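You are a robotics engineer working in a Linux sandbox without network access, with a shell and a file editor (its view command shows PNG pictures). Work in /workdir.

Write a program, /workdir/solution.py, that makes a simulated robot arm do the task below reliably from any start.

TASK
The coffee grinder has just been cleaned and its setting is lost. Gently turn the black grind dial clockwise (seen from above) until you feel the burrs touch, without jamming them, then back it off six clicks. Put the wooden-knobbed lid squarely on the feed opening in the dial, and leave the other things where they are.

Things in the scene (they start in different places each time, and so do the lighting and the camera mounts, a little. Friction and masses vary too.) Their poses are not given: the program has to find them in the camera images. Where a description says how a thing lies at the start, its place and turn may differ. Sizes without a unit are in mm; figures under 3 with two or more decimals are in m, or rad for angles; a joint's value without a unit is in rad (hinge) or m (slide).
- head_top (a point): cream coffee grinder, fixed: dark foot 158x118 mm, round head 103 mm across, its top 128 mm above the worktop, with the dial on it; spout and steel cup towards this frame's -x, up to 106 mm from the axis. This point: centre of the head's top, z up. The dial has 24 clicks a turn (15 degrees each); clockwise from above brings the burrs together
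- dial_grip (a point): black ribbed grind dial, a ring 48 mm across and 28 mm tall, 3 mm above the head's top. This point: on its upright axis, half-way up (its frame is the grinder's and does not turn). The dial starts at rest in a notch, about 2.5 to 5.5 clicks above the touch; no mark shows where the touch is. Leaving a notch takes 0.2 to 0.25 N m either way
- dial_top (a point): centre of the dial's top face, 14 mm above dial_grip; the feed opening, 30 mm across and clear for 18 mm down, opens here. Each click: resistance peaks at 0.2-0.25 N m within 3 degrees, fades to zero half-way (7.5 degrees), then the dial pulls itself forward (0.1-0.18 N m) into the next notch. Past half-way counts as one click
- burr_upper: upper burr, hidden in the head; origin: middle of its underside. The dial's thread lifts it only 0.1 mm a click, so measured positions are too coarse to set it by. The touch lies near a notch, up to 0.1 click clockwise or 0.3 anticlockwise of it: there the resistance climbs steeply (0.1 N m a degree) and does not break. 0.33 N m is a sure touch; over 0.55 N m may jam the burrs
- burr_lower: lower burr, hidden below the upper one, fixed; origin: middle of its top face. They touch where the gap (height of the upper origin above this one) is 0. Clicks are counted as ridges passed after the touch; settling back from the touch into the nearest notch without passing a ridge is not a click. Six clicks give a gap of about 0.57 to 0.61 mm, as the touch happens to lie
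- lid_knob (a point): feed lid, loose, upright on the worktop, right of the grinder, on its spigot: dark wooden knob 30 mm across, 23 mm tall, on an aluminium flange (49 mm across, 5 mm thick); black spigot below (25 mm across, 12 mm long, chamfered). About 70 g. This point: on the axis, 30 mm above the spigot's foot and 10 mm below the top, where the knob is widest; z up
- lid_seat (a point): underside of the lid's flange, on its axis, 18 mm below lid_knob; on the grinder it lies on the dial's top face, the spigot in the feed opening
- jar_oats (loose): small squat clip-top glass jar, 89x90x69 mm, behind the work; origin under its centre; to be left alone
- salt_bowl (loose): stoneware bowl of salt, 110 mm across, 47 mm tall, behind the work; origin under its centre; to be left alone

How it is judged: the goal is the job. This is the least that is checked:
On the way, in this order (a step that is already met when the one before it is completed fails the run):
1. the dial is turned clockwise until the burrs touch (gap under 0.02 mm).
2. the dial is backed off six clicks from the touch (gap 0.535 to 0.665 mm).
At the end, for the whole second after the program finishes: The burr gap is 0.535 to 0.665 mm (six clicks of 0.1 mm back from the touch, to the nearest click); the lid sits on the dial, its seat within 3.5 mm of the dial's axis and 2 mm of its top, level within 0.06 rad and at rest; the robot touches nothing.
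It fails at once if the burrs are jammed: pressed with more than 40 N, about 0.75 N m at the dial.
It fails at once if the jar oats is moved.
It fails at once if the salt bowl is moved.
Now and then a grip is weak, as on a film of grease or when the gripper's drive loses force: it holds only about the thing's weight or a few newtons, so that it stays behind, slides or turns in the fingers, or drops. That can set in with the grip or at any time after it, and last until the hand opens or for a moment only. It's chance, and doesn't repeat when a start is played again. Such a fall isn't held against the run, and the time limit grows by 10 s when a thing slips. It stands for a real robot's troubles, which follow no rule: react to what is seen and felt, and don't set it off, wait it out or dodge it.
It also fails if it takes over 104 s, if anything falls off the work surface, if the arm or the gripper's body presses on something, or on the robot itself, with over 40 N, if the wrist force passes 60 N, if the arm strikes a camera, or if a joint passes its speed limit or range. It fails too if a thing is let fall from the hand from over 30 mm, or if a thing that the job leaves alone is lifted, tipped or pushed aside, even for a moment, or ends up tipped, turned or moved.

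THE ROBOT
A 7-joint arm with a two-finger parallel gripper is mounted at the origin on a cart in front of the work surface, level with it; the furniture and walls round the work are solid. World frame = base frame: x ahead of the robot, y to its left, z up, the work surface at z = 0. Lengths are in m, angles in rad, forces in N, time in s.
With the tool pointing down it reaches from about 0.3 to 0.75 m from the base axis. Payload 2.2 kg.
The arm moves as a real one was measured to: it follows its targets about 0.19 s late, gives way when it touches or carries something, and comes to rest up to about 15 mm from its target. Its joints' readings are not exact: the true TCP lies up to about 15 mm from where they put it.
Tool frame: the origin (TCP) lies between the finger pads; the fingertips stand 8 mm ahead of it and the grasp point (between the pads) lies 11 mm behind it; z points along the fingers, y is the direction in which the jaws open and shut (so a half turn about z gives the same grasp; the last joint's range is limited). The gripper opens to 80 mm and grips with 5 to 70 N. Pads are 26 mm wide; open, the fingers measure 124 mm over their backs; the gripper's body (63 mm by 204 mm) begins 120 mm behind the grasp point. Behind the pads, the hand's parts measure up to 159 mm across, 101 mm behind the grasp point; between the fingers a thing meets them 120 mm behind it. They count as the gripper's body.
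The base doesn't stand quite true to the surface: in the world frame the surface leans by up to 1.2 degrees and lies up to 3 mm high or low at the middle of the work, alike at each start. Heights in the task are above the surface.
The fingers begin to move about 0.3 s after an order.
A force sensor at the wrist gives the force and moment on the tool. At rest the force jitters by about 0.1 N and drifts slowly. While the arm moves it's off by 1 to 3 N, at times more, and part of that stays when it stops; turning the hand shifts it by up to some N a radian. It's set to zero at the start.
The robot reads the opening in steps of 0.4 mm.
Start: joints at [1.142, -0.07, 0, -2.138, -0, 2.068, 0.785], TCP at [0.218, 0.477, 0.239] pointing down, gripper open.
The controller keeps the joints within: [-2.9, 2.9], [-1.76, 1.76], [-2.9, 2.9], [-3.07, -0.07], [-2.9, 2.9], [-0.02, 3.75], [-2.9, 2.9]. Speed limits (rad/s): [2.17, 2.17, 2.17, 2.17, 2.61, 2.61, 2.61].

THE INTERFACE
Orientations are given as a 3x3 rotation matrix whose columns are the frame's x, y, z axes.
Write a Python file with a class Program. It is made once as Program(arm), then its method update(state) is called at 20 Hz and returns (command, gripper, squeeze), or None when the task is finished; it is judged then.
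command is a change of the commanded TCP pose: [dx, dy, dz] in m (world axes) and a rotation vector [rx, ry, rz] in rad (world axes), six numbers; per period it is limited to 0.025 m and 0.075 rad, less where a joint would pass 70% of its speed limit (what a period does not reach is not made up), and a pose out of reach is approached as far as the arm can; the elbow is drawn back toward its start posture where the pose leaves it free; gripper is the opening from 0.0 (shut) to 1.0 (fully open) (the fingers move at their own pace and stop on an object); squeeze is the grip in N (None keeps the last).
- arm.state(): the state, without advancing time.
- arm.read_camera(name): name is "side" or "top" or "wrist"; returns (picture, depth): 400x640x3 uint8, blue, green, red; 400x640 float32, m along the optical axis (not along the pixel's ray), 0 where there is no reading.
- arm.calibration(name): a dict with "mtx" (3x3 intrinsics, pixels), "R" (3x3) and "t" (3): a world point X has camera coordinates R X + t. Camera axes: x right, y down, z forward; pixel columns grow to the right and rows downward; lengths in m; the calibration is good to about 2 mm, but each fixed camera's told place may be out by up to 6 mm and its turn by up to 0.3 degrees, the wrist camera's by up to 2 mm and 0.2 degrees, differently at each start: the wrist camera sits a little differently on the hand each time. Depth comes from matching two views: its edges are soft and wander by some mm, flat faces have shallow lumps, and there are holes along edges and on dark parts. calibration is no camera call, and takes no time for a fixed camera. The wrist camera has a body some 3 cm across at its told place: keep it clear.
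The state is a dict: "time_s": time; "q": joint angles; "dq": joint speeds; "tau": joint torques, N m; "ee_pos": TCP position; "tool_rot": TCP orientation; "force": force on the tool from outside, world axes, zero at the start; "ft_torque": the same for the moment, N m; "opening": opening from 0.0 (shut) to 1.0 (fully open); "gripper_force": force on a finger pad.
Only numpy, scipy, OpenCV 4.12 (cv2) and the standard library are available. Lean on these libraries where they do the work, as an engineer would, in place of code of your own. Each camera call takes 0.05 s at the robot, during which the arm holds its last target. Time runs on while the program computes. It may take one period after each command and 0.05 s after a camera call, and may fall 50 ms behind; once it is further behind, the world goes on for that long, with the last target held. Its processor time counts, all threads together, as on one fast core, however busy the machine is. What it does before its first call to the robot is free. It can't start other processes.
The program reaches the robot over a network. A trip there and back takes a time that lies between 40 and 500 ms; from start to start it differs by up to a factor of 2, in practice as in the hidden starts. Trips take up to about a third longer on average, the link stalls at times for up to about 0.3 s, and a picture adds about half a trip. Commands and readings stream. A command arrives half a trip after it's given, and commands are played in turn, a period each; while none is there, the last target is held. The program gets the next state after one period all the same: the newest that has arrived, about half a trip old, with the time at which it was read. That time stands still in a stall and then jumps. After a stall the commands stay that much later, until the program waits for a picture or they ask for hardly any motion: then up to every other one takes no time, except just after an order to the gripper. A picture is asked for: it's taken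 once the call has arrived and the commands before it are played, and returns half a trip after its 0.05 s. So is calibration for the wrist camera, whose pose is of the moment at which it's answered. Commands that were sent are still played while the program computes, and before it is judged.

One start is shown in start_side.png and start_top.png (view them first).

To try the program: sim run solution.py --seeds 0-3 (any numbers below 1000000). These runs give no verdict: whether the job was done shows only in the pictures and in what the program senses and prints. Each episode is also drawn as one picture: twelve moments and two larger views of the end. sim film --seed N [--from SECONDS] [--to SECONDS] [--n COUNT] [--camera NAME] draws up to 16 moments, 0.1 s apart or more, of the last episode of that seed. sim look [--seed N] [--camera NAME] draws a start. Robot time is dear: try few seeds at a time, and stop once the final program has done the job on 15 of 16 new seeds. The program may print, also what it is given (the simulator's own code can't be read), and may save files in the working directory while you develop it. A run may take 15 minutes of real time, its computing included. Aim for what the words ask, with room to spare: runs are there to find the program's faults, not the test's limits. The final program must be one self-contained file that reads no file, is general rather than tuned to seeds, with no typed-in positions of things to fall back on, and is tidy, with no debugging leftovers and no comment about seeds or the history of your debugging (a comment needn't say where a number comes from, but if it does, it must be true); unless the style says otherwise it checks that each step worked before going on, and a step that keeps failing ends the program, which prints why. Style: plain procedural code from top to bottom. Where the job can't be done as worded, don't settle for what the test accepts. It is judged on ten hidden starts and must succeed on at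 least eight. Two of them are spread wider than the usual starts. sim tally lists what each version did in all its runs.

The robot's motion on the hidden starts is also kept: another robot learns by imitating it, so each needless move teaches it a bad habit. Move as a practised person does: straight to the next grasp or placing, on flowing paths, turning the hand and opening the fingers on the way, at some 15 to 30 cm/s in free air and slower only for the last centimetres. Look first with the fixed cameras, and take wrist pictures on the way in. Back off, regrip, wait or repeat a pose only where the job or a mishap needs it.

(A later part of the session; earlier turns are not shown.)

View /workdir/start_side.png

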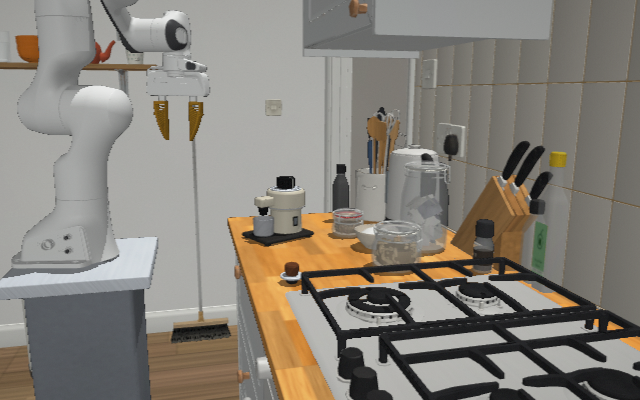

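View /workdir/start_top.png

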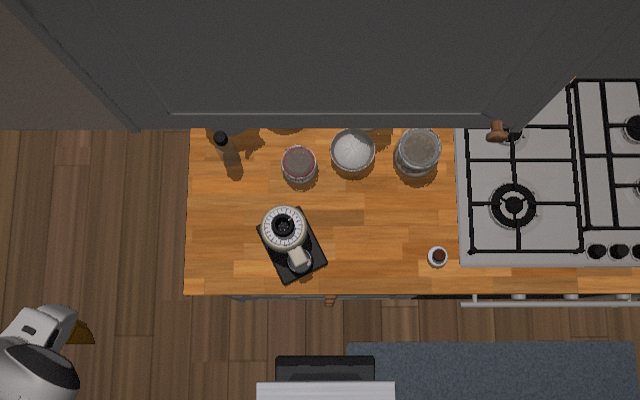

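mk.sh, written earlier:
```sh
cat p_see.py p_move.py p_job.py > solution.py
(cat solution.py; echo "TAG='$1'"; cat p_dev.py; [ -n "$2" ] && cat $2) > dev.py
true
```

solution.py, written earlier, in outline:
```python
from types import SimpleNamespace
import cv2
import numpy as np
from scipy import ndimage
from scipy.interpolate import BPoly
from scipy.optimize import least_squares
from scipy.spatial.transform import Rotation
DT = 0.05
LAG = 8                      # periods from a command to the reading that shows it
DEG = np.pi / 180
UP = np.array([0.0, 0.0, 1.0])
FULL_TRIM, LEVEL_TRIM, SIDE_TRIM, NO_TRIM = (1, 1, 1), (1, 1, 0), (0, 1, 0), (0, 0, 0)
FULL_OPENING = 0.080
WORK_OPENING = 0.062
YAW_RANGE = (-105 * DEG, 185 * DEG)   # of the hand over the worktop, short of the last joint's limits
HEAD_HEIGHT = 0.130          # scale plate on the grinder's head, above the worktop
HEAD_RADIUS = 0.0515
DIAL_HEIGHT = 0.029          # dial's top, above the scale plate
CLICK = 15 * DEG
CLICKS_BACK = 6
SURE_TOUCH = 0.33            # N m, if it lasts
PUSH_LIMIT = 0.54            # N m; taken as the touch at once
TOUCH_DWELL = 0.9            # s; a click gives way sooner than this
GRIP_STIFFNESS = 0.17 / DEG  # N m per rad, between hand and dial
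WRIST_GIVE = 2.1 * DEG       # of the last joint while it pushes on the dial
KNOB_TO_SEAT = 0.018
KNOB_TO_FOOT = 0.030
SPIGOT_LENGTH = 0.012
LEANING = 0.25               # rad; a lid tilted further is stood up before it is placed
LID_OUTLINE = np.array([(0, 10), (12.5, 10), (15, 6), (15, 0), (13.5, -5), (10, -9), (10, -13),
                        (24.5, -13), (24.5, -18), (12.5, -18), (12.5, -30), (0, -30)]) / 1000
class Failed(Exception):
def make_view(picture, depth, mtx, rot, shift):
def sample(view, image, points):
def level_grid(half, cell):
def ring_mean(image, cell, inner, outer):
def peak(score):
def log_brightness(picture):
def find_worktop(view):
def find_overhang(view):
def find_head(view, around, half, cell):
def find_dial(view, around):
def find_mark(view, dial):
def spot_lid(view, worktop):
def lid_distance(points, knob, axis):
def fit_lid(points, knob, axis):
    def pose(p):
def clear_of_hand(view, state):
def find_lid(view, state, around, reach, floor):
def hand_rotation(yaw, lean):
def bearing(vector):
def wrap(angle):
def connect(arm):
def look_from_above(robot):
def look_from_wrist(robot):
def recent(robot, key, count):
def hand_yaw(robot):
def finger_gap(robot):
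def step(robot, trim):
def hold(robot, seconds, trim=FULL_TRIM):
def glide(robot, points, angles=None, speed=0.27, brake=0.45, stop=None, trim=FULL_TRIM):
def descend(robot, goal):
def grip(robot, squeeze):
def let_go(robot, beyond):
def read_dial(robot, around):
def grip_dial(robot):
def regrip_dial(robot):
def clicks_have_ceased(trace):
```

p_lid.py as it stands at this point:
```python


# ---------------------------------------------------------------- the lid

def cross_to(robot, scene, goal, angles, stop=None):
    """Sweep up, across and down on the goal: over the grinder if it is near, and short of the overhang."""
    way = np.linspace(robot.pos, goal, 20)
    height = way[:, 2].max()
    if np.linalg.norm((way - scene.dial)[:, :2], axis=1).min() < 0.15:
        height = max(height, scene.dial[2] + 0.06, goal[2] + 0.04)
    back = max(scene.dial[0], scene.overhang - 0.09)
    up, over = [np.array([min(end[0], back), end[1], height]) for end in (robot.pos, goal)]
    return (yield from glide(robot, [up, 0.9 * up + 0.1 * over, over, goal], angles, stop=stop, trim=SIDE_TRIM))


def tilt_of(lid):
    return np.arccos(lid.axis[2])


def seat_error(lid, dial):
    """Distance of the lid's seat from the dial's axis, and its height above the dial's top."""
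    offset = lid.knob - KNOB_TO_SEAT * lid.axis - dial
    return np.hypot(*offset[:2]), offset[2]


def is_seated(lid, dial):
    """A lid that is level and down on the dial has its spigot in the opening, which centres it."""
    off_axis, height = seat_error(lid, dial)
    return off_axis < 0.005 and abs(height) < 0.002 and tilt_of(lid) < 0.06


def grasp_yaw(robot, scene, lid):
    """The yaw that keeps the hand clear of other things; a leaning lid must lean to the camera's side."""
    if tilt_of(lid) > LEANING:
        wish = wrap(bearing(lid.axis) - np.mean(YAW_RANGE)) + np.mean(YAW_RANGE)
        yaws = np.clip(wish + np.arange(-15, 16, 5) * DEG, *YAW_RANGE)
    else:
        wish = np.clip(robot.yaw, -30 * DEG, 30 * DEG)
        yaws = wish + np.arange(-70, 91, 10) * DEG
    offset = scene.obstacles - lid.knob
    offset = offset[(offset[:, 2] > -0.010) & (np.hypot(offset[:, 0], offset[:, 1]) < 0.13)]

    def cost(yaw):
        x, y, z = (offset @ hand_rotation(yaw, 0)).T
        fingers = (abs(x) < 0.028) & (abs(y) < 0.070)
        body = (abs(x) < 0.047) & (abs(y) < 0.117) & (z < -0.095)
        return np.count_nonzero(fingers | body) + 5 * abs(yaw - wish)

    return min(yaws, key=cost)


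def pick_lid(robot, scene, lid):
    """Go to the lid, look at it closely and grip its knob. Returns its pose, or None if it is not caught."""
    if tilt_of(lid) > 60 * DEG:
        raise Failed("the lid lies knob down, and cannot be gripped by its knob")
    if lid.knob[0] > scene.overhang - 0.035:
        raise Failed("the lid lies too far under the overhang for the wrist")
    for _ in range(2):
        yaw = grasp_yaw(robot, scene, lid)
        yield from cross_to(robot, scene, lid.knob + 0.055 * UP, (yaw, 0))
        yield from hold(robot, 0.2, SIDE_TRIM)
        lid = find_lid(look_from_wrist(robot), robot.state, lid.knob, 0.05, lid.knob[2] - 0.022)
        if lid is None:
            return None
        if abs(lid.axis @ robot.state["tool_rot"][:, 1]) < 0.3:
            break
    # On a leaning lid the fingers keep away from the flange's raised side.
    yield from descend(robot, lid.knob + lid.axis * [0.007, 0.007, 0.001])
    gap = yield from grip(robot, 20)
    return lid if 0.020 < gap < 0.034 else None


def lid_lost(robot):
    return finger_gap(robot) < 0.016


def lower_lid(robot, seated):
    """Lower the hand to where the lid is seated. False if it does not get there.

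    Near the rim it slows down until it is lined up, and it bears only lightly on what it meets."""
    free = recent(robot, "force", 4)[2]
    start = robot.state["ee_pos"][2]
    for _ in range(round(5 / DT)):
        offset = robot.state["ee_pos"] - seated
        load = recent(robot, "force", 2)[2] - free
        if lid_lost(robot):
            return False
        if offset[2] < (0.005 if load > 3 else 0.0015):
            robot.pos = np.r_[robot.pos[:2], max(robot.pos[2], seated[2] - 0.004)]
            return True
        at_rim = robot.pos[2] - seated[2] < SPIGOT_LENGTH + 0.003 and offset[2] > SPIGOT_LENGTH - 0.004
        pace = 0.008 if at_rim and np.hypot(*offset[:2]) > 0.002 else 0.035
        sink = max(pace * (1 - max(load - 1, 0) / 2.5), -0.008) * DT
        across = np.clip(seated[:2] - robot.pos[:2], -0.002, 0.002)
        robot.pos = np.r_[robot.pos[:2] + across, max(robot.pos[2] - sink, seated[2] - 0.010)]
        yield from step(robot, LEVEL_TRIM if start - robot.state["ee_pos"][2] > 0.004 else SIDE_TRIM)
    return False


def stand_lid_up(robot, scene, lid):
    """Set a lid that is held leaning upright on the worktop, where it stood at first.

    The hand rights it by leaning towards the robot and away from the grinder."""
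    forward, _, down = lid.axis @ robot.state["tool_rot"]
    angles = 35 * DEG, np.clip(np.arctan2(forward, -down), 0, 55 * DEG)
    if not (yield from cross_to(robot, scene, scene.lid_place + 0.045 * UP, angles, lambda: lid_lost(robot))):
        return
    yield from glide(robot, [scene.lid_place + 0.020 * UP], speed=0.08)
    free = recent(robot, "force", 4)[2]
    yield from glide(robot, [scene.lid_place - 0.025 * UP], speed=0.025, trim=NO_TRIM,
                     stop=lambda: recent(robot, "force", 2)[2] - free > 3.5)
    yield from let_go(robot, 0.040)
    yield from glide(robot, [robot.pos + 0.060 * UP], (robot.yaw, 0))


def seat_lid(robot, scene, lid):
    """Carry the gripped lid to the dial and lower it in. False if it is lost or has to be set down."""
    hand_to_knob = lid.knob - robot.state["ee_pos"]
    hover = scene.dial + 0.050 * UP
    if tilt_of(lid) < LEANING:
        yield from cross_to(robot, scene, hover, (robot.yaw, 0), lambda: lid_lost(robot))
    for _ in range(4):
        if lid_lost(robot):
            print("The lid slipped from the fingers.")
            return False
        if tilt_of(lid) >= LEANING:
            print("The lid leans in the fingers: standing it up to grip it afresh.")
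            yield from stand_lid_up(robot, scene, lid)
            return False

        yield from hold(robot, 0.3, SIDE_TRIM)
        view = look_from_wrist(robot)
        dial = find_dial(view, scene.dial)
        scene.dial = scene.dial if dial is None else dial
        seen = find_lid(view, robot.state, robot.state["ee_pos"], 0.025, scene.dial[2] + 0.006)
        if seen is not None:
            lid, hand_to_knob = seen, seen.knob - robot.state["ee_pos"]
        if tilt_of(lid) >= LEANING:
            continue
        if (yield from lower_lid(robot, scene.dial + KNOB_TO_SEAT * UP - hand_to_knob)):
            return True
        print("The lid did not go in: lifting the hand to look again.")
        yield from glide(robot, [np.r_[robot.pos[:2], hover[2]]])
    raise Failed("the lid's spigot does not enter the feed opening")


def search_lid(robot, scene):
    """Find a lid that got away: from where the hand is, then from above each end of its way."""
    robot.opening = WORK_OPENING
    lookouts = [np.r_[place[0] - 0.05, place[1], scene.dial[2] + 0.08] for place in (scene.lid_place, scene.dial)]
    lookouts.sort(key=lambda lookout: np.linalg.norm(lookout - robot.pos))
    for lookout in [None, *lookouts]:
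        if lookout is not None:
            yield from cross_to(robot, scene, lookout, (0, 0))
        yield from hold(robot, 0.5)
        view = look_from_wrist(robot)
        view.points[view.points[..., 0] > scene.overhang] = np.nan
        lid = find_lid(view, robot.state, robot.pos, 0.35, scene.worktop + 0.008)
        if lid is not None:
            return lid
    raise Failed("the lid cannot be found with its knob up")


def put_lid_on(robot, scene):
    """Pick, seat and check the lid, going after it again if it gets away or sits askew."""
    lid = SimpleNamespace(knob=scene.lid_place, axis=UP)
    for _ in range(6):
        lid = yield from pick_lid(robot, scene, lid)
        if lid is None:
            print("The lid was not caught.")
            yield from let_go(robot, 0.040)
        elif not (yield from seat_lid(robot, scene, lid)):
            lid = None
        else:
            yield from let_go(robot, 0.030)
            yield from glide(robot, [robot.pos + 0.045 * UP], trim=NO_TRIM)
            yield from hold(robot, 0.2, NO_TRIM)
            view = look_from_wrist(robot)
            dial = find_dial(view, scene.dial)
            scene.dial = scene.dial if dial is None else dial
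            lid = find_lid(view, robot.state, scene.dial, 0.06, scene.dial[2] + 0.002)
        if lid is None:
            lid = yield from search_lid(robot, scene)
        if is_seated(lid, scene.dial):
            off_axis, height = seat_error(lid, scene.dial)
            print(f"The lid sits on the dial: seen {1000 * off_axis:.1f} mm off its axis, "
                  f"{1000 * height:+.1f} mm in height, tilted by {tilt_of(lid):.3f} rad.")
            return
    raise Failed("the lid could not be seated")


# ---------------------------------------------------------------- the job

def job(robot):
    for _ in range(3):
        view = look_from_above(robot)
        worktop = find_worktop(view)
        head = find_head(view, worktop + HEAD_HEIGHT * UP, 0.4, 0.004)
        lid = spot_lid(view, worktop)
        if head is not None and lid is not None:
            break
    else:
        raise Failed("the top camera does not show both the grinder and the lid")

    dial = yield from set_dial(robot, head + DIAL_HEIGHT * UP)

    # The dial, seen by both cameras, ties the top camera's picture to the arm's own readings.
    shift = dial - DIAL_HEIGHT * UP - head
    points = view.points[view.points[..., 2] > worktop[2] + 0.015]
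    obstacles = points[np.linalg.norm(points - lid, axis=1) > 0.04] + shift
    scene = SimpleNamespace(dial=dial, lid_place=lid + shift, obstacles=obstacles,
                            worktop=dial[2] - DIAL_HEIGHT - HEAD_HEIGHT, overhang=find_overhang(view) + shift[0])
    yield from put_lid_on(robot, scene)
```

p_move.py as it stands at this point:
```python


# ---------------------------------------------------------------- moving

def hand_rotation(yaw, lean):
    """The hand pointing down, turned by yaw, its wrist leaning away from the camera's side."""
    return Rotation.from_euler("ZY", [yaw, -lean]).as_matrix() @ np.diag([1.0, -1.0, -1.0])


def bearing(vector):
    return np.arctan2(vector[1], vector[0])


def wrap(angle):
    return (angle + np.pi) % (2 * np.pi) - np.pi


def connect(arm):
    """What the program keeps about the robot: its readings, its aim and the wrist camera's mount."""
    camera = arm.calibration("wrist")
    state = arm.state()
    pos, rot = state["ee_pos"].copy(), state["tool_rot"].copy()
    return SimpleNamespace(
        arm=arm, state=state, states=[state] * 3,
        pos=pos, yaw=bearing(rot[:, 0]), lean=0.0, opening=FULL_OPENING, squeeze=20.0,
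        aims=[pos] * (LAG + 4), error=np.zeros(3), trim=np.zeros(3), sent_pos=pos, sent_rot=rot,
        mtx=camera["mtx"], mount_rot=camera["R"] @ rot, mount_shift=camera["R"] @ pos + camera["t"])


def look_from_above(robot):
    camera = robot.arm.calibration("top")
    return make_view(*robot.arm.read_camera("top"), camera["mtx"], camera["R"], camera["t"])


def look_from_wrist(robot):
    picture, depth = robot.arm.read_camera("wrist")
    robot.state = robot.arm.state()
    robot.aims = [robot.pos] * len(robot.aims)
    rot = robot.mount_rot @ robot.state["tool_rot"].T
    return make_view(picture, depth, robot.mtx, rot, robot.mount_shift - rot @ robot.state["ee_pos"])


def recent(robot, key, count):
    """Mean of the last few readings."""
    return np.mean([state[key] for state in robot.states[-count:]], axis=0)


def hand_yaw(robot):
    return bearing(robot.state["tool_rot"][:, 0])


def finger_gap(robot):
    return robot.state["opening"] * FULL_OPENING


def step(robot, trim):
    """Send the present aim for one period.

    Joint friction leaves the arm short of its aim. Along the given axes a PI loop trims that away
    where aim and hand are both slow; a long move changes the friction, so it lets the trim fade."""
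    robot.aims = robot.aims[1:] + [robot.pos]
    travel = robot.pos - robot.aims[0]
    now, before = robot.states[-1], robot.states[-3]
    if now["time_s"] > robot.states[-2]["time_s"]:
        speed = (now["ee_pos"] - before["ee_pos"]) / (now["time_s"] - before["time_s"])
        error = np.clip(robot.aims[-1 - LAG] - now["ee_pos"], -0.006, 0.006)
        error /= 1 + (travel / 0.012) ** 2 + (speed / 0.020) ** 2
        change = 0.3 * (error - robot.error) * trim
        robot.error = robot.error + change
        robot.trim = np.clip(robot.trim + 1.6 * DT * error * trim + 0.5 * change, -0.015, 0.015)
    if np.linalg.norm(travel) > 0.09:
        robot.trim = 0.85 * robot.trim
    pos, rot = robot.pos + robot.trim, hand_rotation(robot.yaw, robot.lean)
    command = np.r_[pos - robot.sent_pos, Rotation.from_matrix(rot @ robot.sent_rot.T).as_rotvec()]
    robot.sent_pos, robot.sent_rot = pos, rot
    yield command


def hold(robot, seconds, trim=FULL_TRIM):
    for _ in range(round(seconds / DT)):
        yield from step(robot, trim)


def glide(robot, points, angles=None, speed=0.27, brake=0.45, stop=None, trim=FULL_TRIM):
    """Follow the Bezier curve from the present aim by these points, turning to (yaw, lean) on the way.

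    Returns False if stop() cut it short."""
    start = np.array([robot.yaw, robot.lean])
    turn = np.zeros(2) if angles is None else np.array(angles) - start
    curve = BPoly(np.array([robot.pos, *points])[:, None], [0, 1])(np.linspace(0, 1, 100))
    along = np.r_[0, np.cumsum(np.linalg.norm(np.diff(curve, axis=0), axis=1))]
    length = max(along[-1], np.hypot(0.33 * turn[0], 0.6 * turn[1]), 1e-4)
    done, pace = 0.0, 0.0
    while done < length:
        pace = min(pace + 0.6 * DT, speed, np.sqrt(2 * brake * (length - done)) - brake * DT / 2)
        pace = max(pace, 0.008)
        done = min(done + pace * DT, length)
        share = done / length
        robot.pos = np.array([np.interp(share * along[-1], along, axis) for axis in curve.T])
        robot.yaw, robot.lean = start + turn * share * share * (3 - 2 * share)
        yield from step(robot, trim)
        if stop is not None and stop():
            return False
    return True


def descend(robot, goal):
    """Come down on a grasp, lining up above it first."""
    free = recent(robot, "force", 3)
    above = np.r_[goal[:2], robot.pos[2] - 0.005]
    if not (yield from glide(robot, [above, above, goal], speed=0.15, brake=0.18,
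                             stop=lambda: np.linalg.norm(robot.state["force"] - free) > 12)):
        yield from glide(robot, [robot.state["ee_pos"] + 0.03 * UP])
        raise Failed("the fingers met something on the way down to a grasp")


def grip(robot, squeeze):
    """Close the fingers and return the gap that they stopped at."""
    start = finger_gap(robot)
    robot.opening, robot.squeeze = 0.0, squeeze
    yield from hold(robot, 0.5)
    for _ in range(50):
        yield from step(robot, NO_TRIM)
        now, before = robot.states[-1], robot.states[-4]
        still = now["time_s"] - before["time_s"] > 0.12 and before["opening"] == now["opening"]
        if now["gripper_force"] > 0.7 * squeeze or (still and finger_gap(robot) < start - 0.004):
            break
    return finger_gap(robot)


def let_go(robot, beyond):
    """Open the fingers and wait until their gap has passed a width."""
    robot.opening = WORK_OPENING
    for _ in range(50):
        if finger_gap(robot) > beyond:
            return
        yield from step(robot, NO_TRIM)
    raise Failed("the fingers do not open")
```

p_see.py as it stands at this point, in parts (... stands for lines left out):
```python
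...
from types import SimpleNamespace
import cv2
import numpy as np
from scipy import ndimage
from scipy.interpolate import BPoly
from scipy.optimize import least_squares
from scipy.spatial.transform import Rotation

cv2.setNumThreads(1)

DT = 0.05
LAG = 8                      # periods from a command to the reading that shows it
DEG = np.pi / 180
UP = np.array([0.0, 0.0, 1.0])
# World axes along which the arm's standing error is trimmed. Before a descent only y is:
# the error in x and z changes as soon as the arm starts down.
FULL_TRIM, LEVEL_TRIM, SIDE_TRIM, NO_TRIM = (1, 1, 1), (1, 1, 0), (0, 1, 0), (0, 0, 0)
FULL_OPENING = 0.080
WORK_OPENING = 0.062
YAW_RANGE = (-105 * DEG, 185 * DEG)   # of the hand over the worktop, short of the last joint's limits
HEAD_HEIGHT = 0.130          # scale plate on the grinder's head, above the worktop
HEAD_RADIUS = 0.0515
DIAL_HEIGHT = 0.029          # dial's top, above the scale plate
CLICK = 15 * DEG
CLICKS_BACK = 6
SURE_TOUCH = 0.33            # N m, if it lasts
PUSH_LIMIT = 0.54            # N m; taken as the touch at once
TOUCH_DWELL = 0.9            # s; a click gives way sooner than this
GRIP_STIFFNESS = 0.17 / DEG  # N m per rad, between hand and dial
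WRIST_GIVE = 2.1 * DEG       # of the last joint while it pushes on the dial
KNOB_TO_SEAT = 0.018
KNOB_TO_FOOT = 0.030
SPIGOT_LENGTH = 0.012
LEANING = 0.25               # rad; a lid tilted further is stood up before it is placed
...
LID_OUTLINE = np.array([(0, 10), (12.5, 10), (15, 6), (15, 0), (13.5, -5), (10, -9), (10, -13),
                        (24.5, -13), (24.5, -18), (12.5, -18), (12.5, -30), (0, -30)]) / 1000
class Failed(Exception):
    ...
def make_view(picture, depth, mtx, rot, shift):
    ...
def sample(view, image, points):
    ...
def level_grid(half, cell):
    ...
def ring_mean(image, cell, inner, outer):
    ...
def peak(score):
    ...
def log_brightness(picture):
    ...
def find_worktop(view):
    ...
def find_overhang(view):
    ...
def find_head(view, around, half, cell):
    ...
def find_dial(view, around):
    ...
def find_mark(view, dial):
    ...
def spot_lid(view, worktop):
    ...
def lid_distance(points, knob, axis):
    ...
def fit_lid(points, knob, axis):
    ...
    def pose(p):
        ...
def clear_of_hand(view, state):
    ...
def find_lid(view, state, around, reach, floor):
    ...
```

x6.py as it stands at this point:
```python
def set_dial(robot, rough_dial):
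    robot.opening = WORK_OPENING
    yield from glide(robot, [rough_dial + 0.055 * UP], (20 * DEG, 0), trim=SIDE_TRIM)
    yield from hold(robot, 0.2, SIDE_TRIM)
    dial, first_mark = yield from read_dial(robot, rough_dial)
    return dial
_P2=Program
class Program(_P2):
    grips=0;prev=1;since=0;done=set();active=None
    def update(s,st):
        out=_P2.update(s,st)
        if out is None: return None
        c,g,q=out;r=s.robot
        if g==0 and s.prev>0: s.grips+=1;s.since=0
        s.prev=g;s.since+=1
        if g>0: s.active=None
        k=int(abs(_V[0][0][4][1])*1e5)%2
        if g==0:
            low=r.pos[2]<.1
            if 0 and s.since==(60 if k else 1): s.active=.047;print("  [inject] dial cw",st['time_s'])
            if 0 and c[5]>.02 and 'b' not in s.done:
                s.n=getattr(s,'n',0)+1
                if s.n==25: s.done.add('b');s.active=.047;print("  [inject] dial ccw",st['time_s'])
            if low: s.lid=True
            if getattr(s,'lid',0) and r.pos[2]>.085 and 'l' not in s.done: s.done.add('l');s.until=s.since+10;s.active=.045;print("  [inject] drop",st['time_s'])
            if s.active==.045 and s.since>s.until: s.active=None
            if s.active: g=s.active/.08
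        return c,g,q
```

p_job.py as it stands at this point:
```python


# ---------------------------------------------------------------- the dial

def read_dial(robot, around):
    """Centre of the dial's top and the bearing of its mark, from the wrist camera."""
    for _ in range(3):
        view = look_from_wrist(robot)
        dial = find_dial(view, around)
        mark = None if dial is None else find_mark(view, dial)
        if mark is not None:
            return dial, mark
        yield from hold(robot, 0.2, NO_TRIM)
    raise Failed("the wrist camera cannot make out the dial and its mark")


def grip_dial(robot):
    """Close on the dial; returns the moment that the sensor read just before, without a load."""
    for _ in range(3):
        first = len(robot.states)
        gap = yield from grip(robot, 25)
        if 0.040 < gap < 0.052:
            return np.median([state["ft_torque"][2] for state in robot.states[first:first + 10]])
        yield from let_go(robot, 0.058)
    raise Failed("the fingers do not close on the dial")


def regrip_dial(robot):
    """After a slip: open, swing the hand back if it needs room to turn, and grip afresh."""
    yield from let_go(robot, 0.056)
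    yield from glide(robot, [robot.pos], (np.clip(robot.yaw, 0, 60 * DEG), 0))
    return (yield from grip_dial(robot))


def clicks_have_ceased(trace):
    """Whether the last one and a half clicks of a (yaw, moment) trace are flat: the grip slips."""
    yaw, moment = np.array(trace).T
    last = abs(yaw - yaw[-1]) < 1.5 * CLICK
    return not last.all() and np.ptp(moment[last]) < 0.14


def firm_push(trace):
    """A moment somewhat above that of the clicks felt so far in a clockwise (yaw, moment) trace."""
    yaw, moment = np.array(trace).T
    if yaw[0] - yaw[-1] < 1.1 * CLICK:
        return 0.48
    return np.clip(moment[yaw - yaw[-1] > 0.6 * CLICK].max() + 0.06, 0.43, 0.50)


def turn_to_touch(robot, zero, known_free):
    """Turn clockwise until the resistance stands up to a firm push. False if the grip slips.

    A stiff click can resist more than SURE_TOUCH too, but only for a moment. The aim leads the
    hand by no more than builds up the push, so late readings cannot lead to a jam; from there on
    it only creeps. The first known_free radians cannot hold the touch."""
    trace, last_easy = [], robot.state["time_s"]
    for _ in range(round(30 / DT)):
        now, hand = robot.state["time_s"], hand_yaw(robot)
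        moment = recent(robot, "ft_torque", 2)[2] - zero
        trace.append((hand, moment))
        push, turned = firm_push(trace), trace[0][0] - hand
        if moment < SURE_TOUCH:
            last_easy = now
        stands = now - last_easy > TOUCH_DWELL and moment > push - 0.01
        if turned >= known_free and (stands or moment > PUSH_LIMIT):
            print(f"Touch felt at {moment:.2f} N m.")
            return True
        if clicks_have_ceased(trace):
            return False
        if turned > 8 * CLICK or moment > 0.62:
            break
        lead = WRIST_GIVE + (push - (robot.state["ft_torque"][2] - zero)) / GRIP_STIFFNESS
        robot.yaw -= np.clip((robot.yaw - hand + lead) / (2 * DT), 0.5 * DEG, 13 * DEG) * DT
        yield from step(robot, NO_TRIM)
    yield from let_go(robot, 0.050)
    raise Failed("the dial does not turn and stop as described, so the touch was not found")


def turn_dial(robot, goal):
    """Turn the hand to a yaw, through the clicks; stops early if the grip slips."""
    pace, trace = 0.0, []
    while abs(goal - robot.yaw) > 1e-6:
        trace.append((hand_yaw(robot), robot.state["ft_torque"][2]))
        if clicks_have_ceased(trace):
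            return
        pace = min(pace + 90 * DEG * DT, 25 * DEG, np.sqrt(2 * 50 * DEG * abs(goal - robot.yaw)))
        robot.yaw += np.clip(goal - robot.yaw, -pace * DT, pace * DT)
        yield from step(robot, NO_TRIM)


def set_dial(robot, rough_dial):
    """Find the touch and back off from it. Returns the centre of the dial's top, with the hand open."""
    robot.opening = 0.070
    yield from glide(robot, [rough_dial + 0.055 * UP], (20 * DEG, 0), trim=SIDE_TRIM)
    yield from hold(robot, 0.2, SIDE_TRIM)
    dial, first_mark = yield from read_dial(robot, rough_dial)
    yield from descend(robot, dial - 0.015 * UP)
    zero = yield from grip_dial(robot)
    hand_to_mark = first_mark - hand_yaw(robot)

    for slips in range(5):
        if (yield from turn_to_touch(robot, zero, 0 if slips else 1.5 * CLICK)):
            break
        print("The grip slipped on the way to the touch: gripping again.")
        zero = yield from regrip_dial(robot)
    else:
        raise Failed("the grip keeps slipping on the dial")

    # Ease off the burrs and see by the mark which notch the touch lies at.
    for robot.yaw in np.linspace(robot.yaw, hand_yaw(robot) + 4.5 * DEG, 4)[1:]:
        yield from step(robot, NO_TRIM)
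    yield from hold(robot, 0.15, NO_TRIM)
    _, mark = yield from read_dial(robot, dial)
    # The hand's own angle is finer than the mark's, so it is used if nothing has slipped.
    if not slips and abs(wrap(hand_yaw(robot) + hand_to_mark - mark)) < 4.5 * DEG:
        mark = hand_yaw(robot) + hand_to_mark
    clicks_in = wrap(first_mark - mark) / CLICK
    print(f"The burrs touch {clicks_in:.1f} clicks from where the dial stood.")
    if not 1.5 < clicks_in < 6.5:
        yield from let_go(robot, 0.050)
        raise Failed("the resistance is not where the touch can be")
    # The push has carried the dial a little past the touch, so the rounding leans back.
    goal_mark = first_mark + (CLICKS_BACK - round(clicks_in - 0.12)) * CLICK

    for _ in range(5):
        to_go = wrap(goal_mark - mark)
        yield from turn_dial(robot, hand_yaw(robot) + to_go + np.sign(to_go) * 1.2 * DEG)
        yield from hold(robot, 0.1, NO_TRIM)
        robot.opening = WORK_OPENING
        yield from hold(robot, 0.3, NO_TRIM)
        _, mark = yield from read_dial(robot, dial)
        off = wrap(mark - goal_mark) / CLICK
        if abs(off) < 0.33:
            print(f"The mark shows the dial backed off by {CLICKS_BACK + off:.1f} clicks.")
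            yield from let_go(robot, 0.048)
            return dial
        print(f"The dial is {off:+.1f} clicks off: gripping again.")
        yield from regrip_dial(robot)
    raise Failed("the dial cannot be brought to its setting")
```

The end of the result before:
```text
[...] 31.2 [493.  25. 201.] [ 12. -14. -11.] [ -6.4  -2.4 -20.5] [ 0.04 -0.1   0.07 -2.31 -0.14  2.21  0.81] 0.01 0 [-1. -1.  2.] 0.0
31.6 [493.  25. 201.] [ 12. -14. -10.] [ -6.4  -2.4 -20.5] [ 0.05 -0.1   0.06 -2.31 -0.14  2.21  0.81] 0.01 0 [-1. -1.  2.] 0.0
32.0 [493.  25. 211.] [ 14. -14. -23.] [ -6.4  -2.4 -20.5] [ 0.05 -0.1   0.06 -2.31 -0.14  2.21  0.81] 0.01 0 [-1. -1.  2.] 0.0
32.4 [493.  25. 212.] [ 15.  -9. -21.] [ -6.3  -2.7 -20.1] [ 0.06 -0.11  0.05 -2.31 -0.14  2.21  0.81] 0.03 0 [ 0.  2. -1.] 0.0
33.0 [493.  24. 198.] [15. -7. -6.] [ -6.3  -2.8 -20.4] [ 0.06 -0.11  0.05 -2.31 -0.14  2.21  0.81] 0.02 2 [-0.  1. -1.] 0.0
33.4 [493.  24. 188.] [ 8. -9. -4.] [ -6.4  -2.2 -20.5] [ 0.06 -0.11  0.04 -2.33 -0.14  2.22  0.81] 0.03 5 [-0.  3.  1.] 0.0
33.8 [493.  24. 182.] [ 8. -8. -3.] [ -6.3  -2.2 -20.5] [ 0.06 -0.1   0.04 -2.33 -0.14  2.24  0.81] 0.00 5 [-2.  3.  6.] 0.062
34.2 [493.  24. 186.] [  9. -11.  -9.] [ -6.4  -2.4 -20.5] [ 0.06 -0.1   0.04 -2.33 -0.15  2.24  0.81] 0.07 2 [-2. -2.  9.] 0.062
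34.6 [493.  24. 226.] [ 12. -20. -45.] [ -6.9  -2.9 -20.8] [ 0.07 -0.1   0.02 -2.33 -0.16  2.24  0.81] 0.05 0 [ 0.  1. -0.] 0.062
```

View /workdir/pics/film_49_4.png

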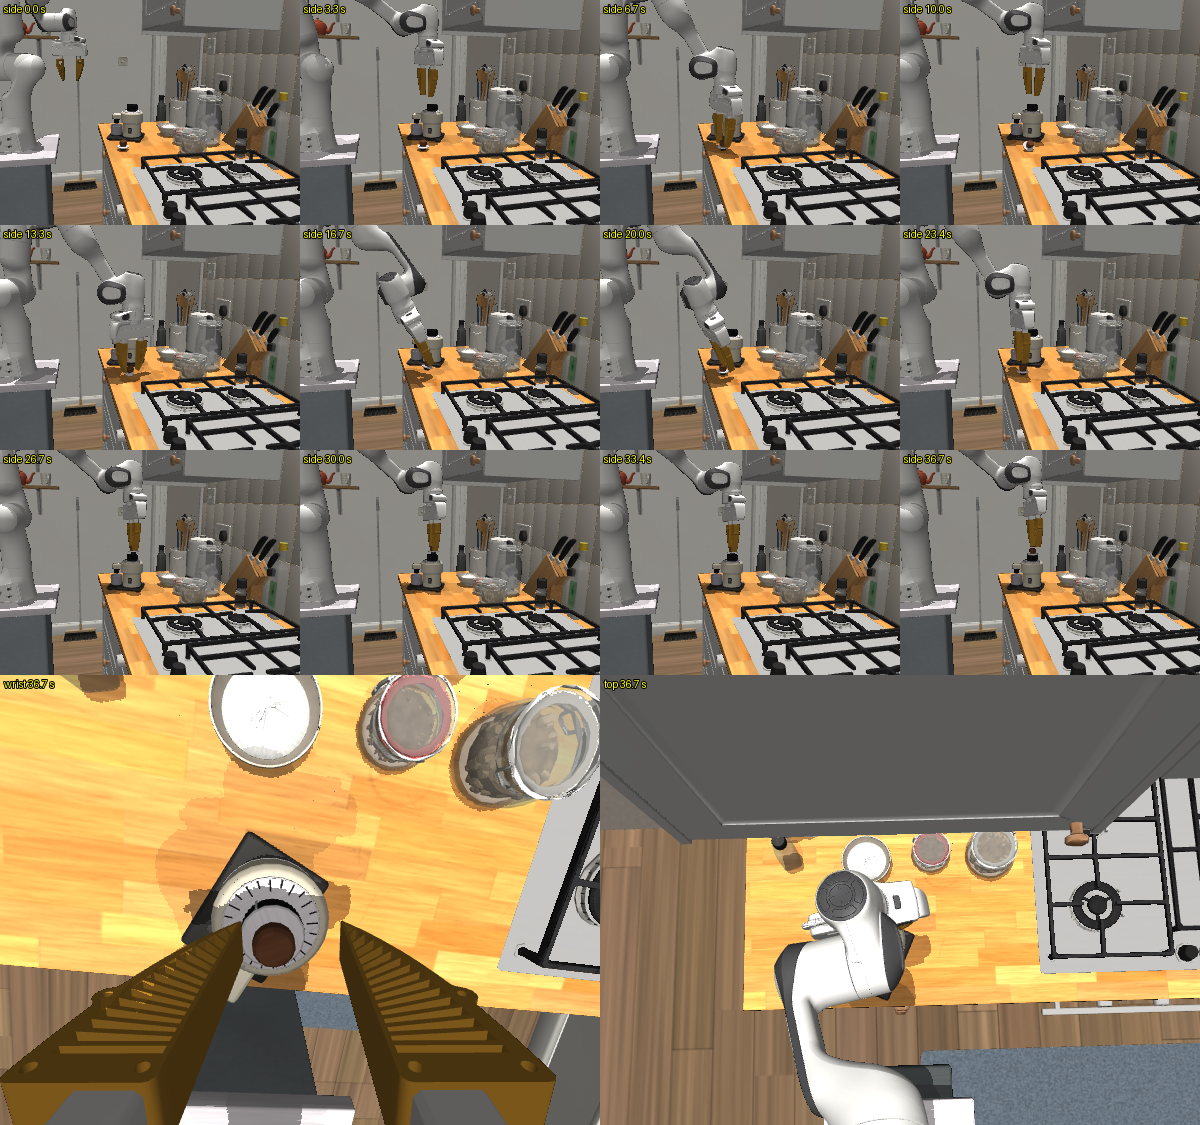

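```bash
cd /workdir; python3 - <<'E'
s=open('p_lid.py').read()
s=s.replace("The hand rights it by leaning towards the robot and away from the grinder.","The hand rights it by leaning to the right: away from the grinder, and not towards the base,\n    where the wrist would straighten and its joints spin.").replace("angles = 35 * DEG,","angles = 70 * DEG,")
s=s.replace('''        yield from hold(robot, 0.5)
        view = look_from_wrist(robot)
''','''        yield from hold(robot, 0.5)
        view = look_from_wrist(robot)
        make_up_lost_motion(robot)
''')
open('p_lid.py','w').write(s)
s=open('p_move.py').read()
s=s.replace("0.6 * turn[1]","0.7 * turn[1]")
s=s.replace('''def hold(''','''def make_up_lost_motion(robot):
    """At rest: if the controller has cut commands short, count the next ones from where the hand is."""
    missed_turn = Rotation.from_matrix(robot.sent_rot @ robot.state["tool_rot"].T).magnitude()
    if missed_turn > 4 * DEG and abs(robot.state["dq"]).max() < 0.15:
        robot.sent_pos, robot.sent_rot = robot.state["ee_pos"], robot.state["tool_rot"]
        robot.pos, robot.trim = robot.sent_pos, np.zeros(3)


def hold(''')
s=s.replace('''    command = np.r_[pos - robot.sent_pos, Rotation.from_matrix(rot @ robot.sent_rot.T).as_rotvec()]
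    robot.sent_pos, robot.sent_rot = pos, rot
''','''    turn = Rotation.from_matrix(rot @ robot.sent_rot.T).as_rotvec()
    turn *= MAX_TURN / max(np.linalg.norm(turn), MAX_TURN)
    command = np.r_[pos - robot.sent_pos, turn]
    robot.sent_pos, robot.sent_rot = pos, Rotation.from_rotvec(turn).as_matrix() @ robot.sent_rot
''')
open('p_move.py','w').write(s)
s=open('p_see.py').read()
s=s.replace("DEG = np.pi / 180\n","MAX_TURN = 0.07              # rad per period\nDEG = np.pi / 180\n",1)
open('p_see.py','w').write(s)
E
sed 's/r.pos\[2\]>.085/r.pos[2]>.12/' x6.py > x7.py; sh mk.sh x7 x7.py; for s in 21 4 5-6; do sim run dev.py --seeds $s | grep -v -e saved; done
```

```text
seed 21: ran (20.97 s, 1.06 s of it while the program computed)
  peaks (forces smoothed over 0.04 s; joint_speed as a share of its limit): {'wrist_N': 6.52, 'joint_speed': 0.26}
  printed:
      [inject] drop 8.0
    The lid slipped from the fingers.
      [dev] seat offset [ -26.6239 -271.0903 -145.3162] tilt 0.009 share 0.83 [0.5432 0.0653 0.1646]
      [dev] seat offset [ 0.9184 -0.6533 -0.0785] tilt 0.023 share 0.94 [0.5427 0.0633 0.1646]
    The lid sits on the dial: seen 1.1 mm off its axis, -0.1 mm in height, tilted by 0.023 rad.
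seed 21 drawn, picture: /workdir/pics/film_52_21.png
1 run
seed 4: ran (15.41 s, 1.14 s of it while the program computed)
  peaks (forces smoothed over 0.04 s; joint_speed as a share of its limit): {'wrist_N': 2.23, 'joint_speed': 0.32}
  printed:
      [inject] drop 7.6833
    The lid slipped from the fingers.
    Stopped: the lid cannot be found with its knob up
seed 4 drawn, picture: /workdir/pics/film_53_4.png
1 run
seed 5: ran (19.5 s, 0.64 s of it while the program computed)
  peaks (forces smoothed over 0.04 s; joint_speed as a share of its limit): {'wrist_N': 6.3, 'joint_speed': 0.27}
  printed:
      [inject] drop 8.025
    The lid slipped from the fingers.
      [dev] seat offset [  -3.559  -244.1421 -148.4594] tilt 0.023 share 0.85 [0.5098 0.0772 0.1658]
      [dev] seat offset [-0.3539 -0.609  -0.5469] tilt 0.013 share 0.92 [0.5098 0.0747 0.166 ]
    The lid sits on the dial: seen 0.7 mm off its axis, -0.5 mm in height, tilted by 0.013 rad.
seed 6: ran (16.76 s, 1.43 s of it while the program computed)
  peaks (forces smoothed over 0.04 s; joint_speed as a share of its limit): {'wrist_N': 3.08, 'joint_speed': 0.4}
  printed:
      [inject] drop 8.3917
    The lid slipped from the fingers.
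    Stopped: the lid cannot be found with its knob up
seed 5 drawn, picture: /workdir/pics/film_55_5.png
seed 6 drawn, picture: /workdir/pics/film_55_6.png
2 run
```

```bash
cd /workdir; python3 - <<'E'
import cv2,numpy as np
cv2.imwrite('a.png',np.vstack([cv2.imread('pics/film_%s.png'%i)[675:] for i in ('53_4','55_6')]))
E
sh mk.sh x6 x6.py; for s in 21 4; do sim run dev.py --seeds $s | grep -v -e saved; done
```

View /workdir/a.png

```text
seed 21: ran (32.63 s, 0.91 s of it while the program computed)
  peaks (forces smoothed over 0.04 s; joint_speed as a share of its limit): {'wrist_N': 5.15, 'joint_speed': 0.65}
  printed:
      [inject] drop 7.6083
    The lid slipped from the fingers.
      [dev] seat offset [ -17.4653 -293.2488 -141.9337] tilt 0.713 share 0.78 [0.5432 0.0653 0.1646]
    The lid leans in the fingers: standing it up to grip it afresh.
      [dev] seat offset [ -37.8089 -291.583  -145.6169] tilt 0.032 share 0.90 [0.5432 0.0653 0.1646]
      [dev] seat offset [-0.3434 -1.6046  0.1051] tilt 0.019 share 0.92 [0.5422 0.0638 0.1646]
    The lid sits on the dial: seen 1.6 mm off its axis, +0.1 mm in height, tilted by 0.019 rad.
seed 21 drawn, picture: /workdir/pics/film_56_21.png
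1 run
seed 4: ran (19.52 s, 0.67 s of it while the program computed)
  peaks (forces smoothed over 0.04 s; joint_speed as a share of its limit): {'wrist_N': 7.22, 'joint_speed': 0.32}
  printed:
      [inject] drop 7.4
    The lid slipped from the fingers.
      [dev] seat offset [ -51.6684 -152.9125 -146.8836] tilt 0.035 share 0.79 [0.4918 0.0257 0.1618]
      [dev] seat offset [ 0.255 -0.213  0.301] tilt 0.008 share 0.93 [0.4908 0.0247 0.1618]
    The lid sits on the dial: seen 0.3 mm off its axis, +0.3 mm in height, tilted by 0.008 rad.
seed 4 drawn, picture: /workdir/pics/film_57_4.png
1 run
```

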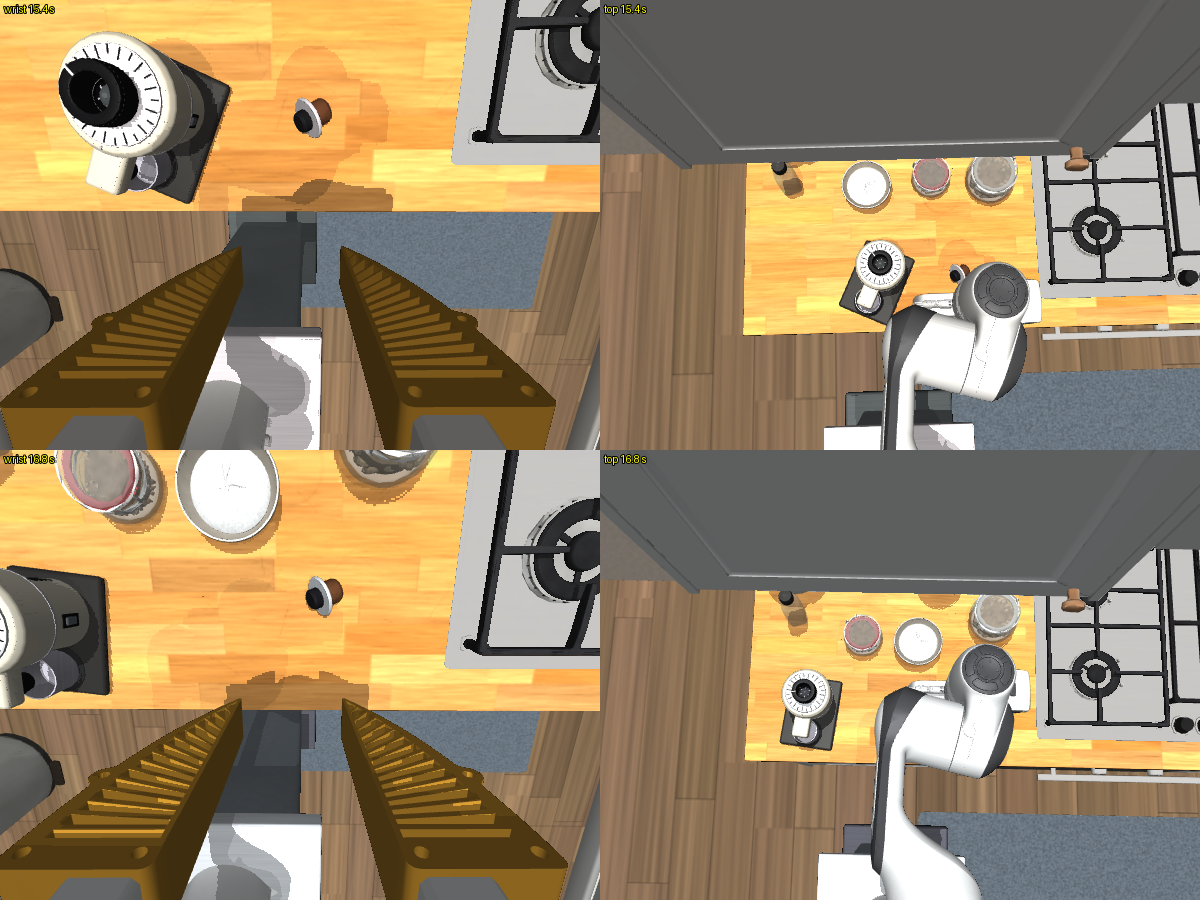

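```bash
cd /workdir; sh mk.sh r5; md5sum solution.py; sim run solution.py --seeds 200-207 | grep -v drawn
```

```text
4c3dc29f9e03a2fd8fefa01fb3f09e79  solution.py
seed 200: ran (31.03 s, 0.42 s of it while the program computed)
  peaks (forces smoothed over 0.04 s; joint_speed as a share of its limit): {'wrist_N': 7.19, 'joint_speed': 0.28}
  printed:
    Touch felt at 0.51 N m.
    The burrs touch 2.9 clicks from where the dial stood.
    The mark shows the dial backed off by 5.9 clicks.
    The lid sits on the dial: seen 1.9 mm off its axis, -0.3 mm in height, tilted by 0.024 rad.
seed 201: ran (35.16 s, 0.41 s of it while the program computed)
  peaks (forces smoothed over 0.04 s; joint_speed as a share of its limit): {'wrist_N': 6.8, 'joint_speed': 0.3}
  printed:
    Touch felt at 0.54 N m.
    The burrs touch 3.9 clicks from where the dial stood.
    The mark shows the dial backed off by 6.1 clicks.
    The lid sits on the dial: seen 2.2 mm off its axis, -0.2 mm in height, tilted by 0.008 rad.
seed 202: ran (33.57 s, 0.33 s of it while the program computed)
  peaks (forces smoothed over 0.04 s; joint_speed as a share of its limit): {'wrist_N': 6.52, 'joint_speed': 0.3}
  printed:
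    Touch felt at 0.43 N m.
    The burrs touch 4.0 clicks from where the dial stood.
    The mark shows the dial backed off by 6.1 clicks.
    The lid sits on the dial: seen 1.8 mm off its axis, -0.2 mm in height, tilted by 0.016 rad.
seed 203: ran (34.81 s, 0.28 s of it while the program computed)
  peaks (forces smoothed over 0.04 s; joint_speed as a share of its limit): {'wrist_N': 7.04, 'joint_speed': 0.27}
  printed:
    Touch felt at 0.47 N m.
    The burrs touch 4.7 clicks from where the dial stood.
    The mark shows the dial backed off by 5.9 clicks.
    The lid sits on the dial: seen 0.9 mm off its axis, -0.3 mm in height, tilted by 0.016 rad.
seed 204: ran (32.33 s, 0.29 s of it while the program computed)
  peaks (forces smoothed over 0.04 s; joint_speed as a share of its limit): {'wrist_N': 6.55, 'joint_speed': 0.31}
  printed:
    Touch felt at 0.43 N m.
    The burrs touch 4.2 clicks from where the dial stood.
    The mark shows the dial backed off by 6.0 clicks.
    The lid sits on the dial: seen 2.4 mm off its axis, -0.3 mm in height, tilted by 0.024 rad.
seed 205: ran (32.31 s, 0.38 s of it while the program computed)
  peaks (forces smoothed over 0.04 s; joint_speed as a share of its limit): {'wrist_N': 7.63, 'joint_speed': 0.31}
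  printed:
    Touch felt at 0.49 N m.
    The burrs touch 4.0 clicks from where the dial stood.
    The mark shows the dial backed off by 6.0 clicks.
    The lid sits on the dial: seen 1.6 mm off its axis, -0.5 mm in height, tilted by 0.025 rad.
seed 206: ran (37.91 s, 0.31 s of it while the program computed)
  peaks (forces smoothed over 0.04 s; joint_speed as a share of its limit): {'wrist_N': 9.6, 'joint_speed': 0.32}
  printed:
    Touch felt at 0.50 N m.
    The burrs touch 5.1 clicks from where the dial stood.
    The mark shows the dial backed off by 6.1 clicks.
    The lid sits on the dial: seen 2.6 mm off its axis, -0.5 mm in height, tilted by 0.005 rad.
seed 207: ran (31.48 s, 0.38 s of it while the program computed)
  peaks (forces smoothed over 0.04 s; joint_speed as a share of its limit): {'wrist_N': 7.42, 'joint_speed': 0.32}
  printed:
    Touch felt at 0.45 N m.
    The burrs touch 3.2 clicks from where the dial stood.
    The mark shows the dial backed off by 6.0 clicks.
    The lid sits on the dial: seen 1.0 mm off its axis, -0.2 mm in height, tilted by 0.013 rad.
8 run
```

```bash
cd /workdir; python3 - <<'E'
s=open('p_job.py').read()
s=s.replace('''stands up to a firm push. False if the grip slips.

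''','''stands up to a firm push.

    Returns the hand's yaw at which that resistance set in, or None if the grip slips.
''')
s=s.replace('''            return True
        if clicks_have_ceased(trace):
            return False
''','''            return max(yaw for yaw, felt in trace if felt > SURE_TOUCH and yaw - hand < 0.6 * CLICK)
        if clicks_have_ceased(trace):
            return None
''')
s=s.replace('''        if (yield from turn_to_touch(robot, zero, 0 if slips else 1.5 * CLICK)):
''','''        touch_yaw = yield from turn_to_touch(robot, zero, 0 if slips else 1.5 * CLICK)
        if touch_yaw is not None:
''')
s=s.replace("clicks_in = wrap(first_mark - mark) / CLICK\n","clicks_in = (wrap(first_mark - mark) + hand_yaw(robot) - touch_yaw - SURE_TOUCH / GRIP_STIFFNESS) / CLICK\n")
s=s.replace("    # The push has carried the dial a little past the touch, so the rounding leans back.\n","").replace("round(clicks_in - 0.12)","round(clicks_in + 0.05)")
open('p_job.py','w').write(s)
E
sh mk.sh r6; python3 - <<'E'
import pickle,glob
from solution import *
for f in sorted(glob.glob('data/r[23]*')+glob.glob('data/x5*')):
    V,L=pickle.load(open(f,'rb'));op=np.array([l[4] for l in L]);i=np.argmax(op==0)
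    m=np.array([l[0]['ft_torque'][2] for l in L]);m=np.convolve(m-np.median(m[i:i+10]),[.5,.5])[:-1];h=np.array([bearing(l[0]['tool_rot'][:,0]) for l in L]);c=np.array([bearing(l[2][:,0]) for l in L])
    j=i+np.argmin(c[i:i+700][op[i:i+700]==0]) if 'x5' not in f else i+np.argmin(h[i:])
    if 'x5' in f: j=i+np.argmax((m[i:]>.5))
    on=max(y for y,k in zip(h[i:j+1],m[i:j+1]) if k>.33 and y-h[j]<.6*CLICK)
    print(f,"end %.2f onset %.2f"%((h[i+15]-h[j])/CLICK,(h[i+15]-on-SURE_TOUCH/GRIP_STIFFNESS)/CLICK))
E
```

```text
data/r2_53159.pkl end 4.12 onset 3.94
data/r2_54663.pkl end 4.20 onset 4.00
data/r2_54960.pkl end 4.18 onset 3.96
data/r2_56542.pkl end 5.23 onset 5.02
data/r3_53966.pkl end 3.23 onset 3.05
data/r3_55016.pkl end 5.14 onset 4.96
data/r3_55210.pkl end 4.44 onset 4.02
data/r3_55420.pkl end 3.31 onset 3.10
data/r3_56443.pkl end 3.16 onset 2.98
data/r3_56645.pkl end 3.20 onset 3.01
data/x5_53966.pkl end 3.55 onset 3.06
data/x5_54874.pkl end 4.45 onset 4.00
data/x5_55596.pkl end 5.56 onset 5.07
data/x5_57069.pkl end 4.44 onset 4.02
```

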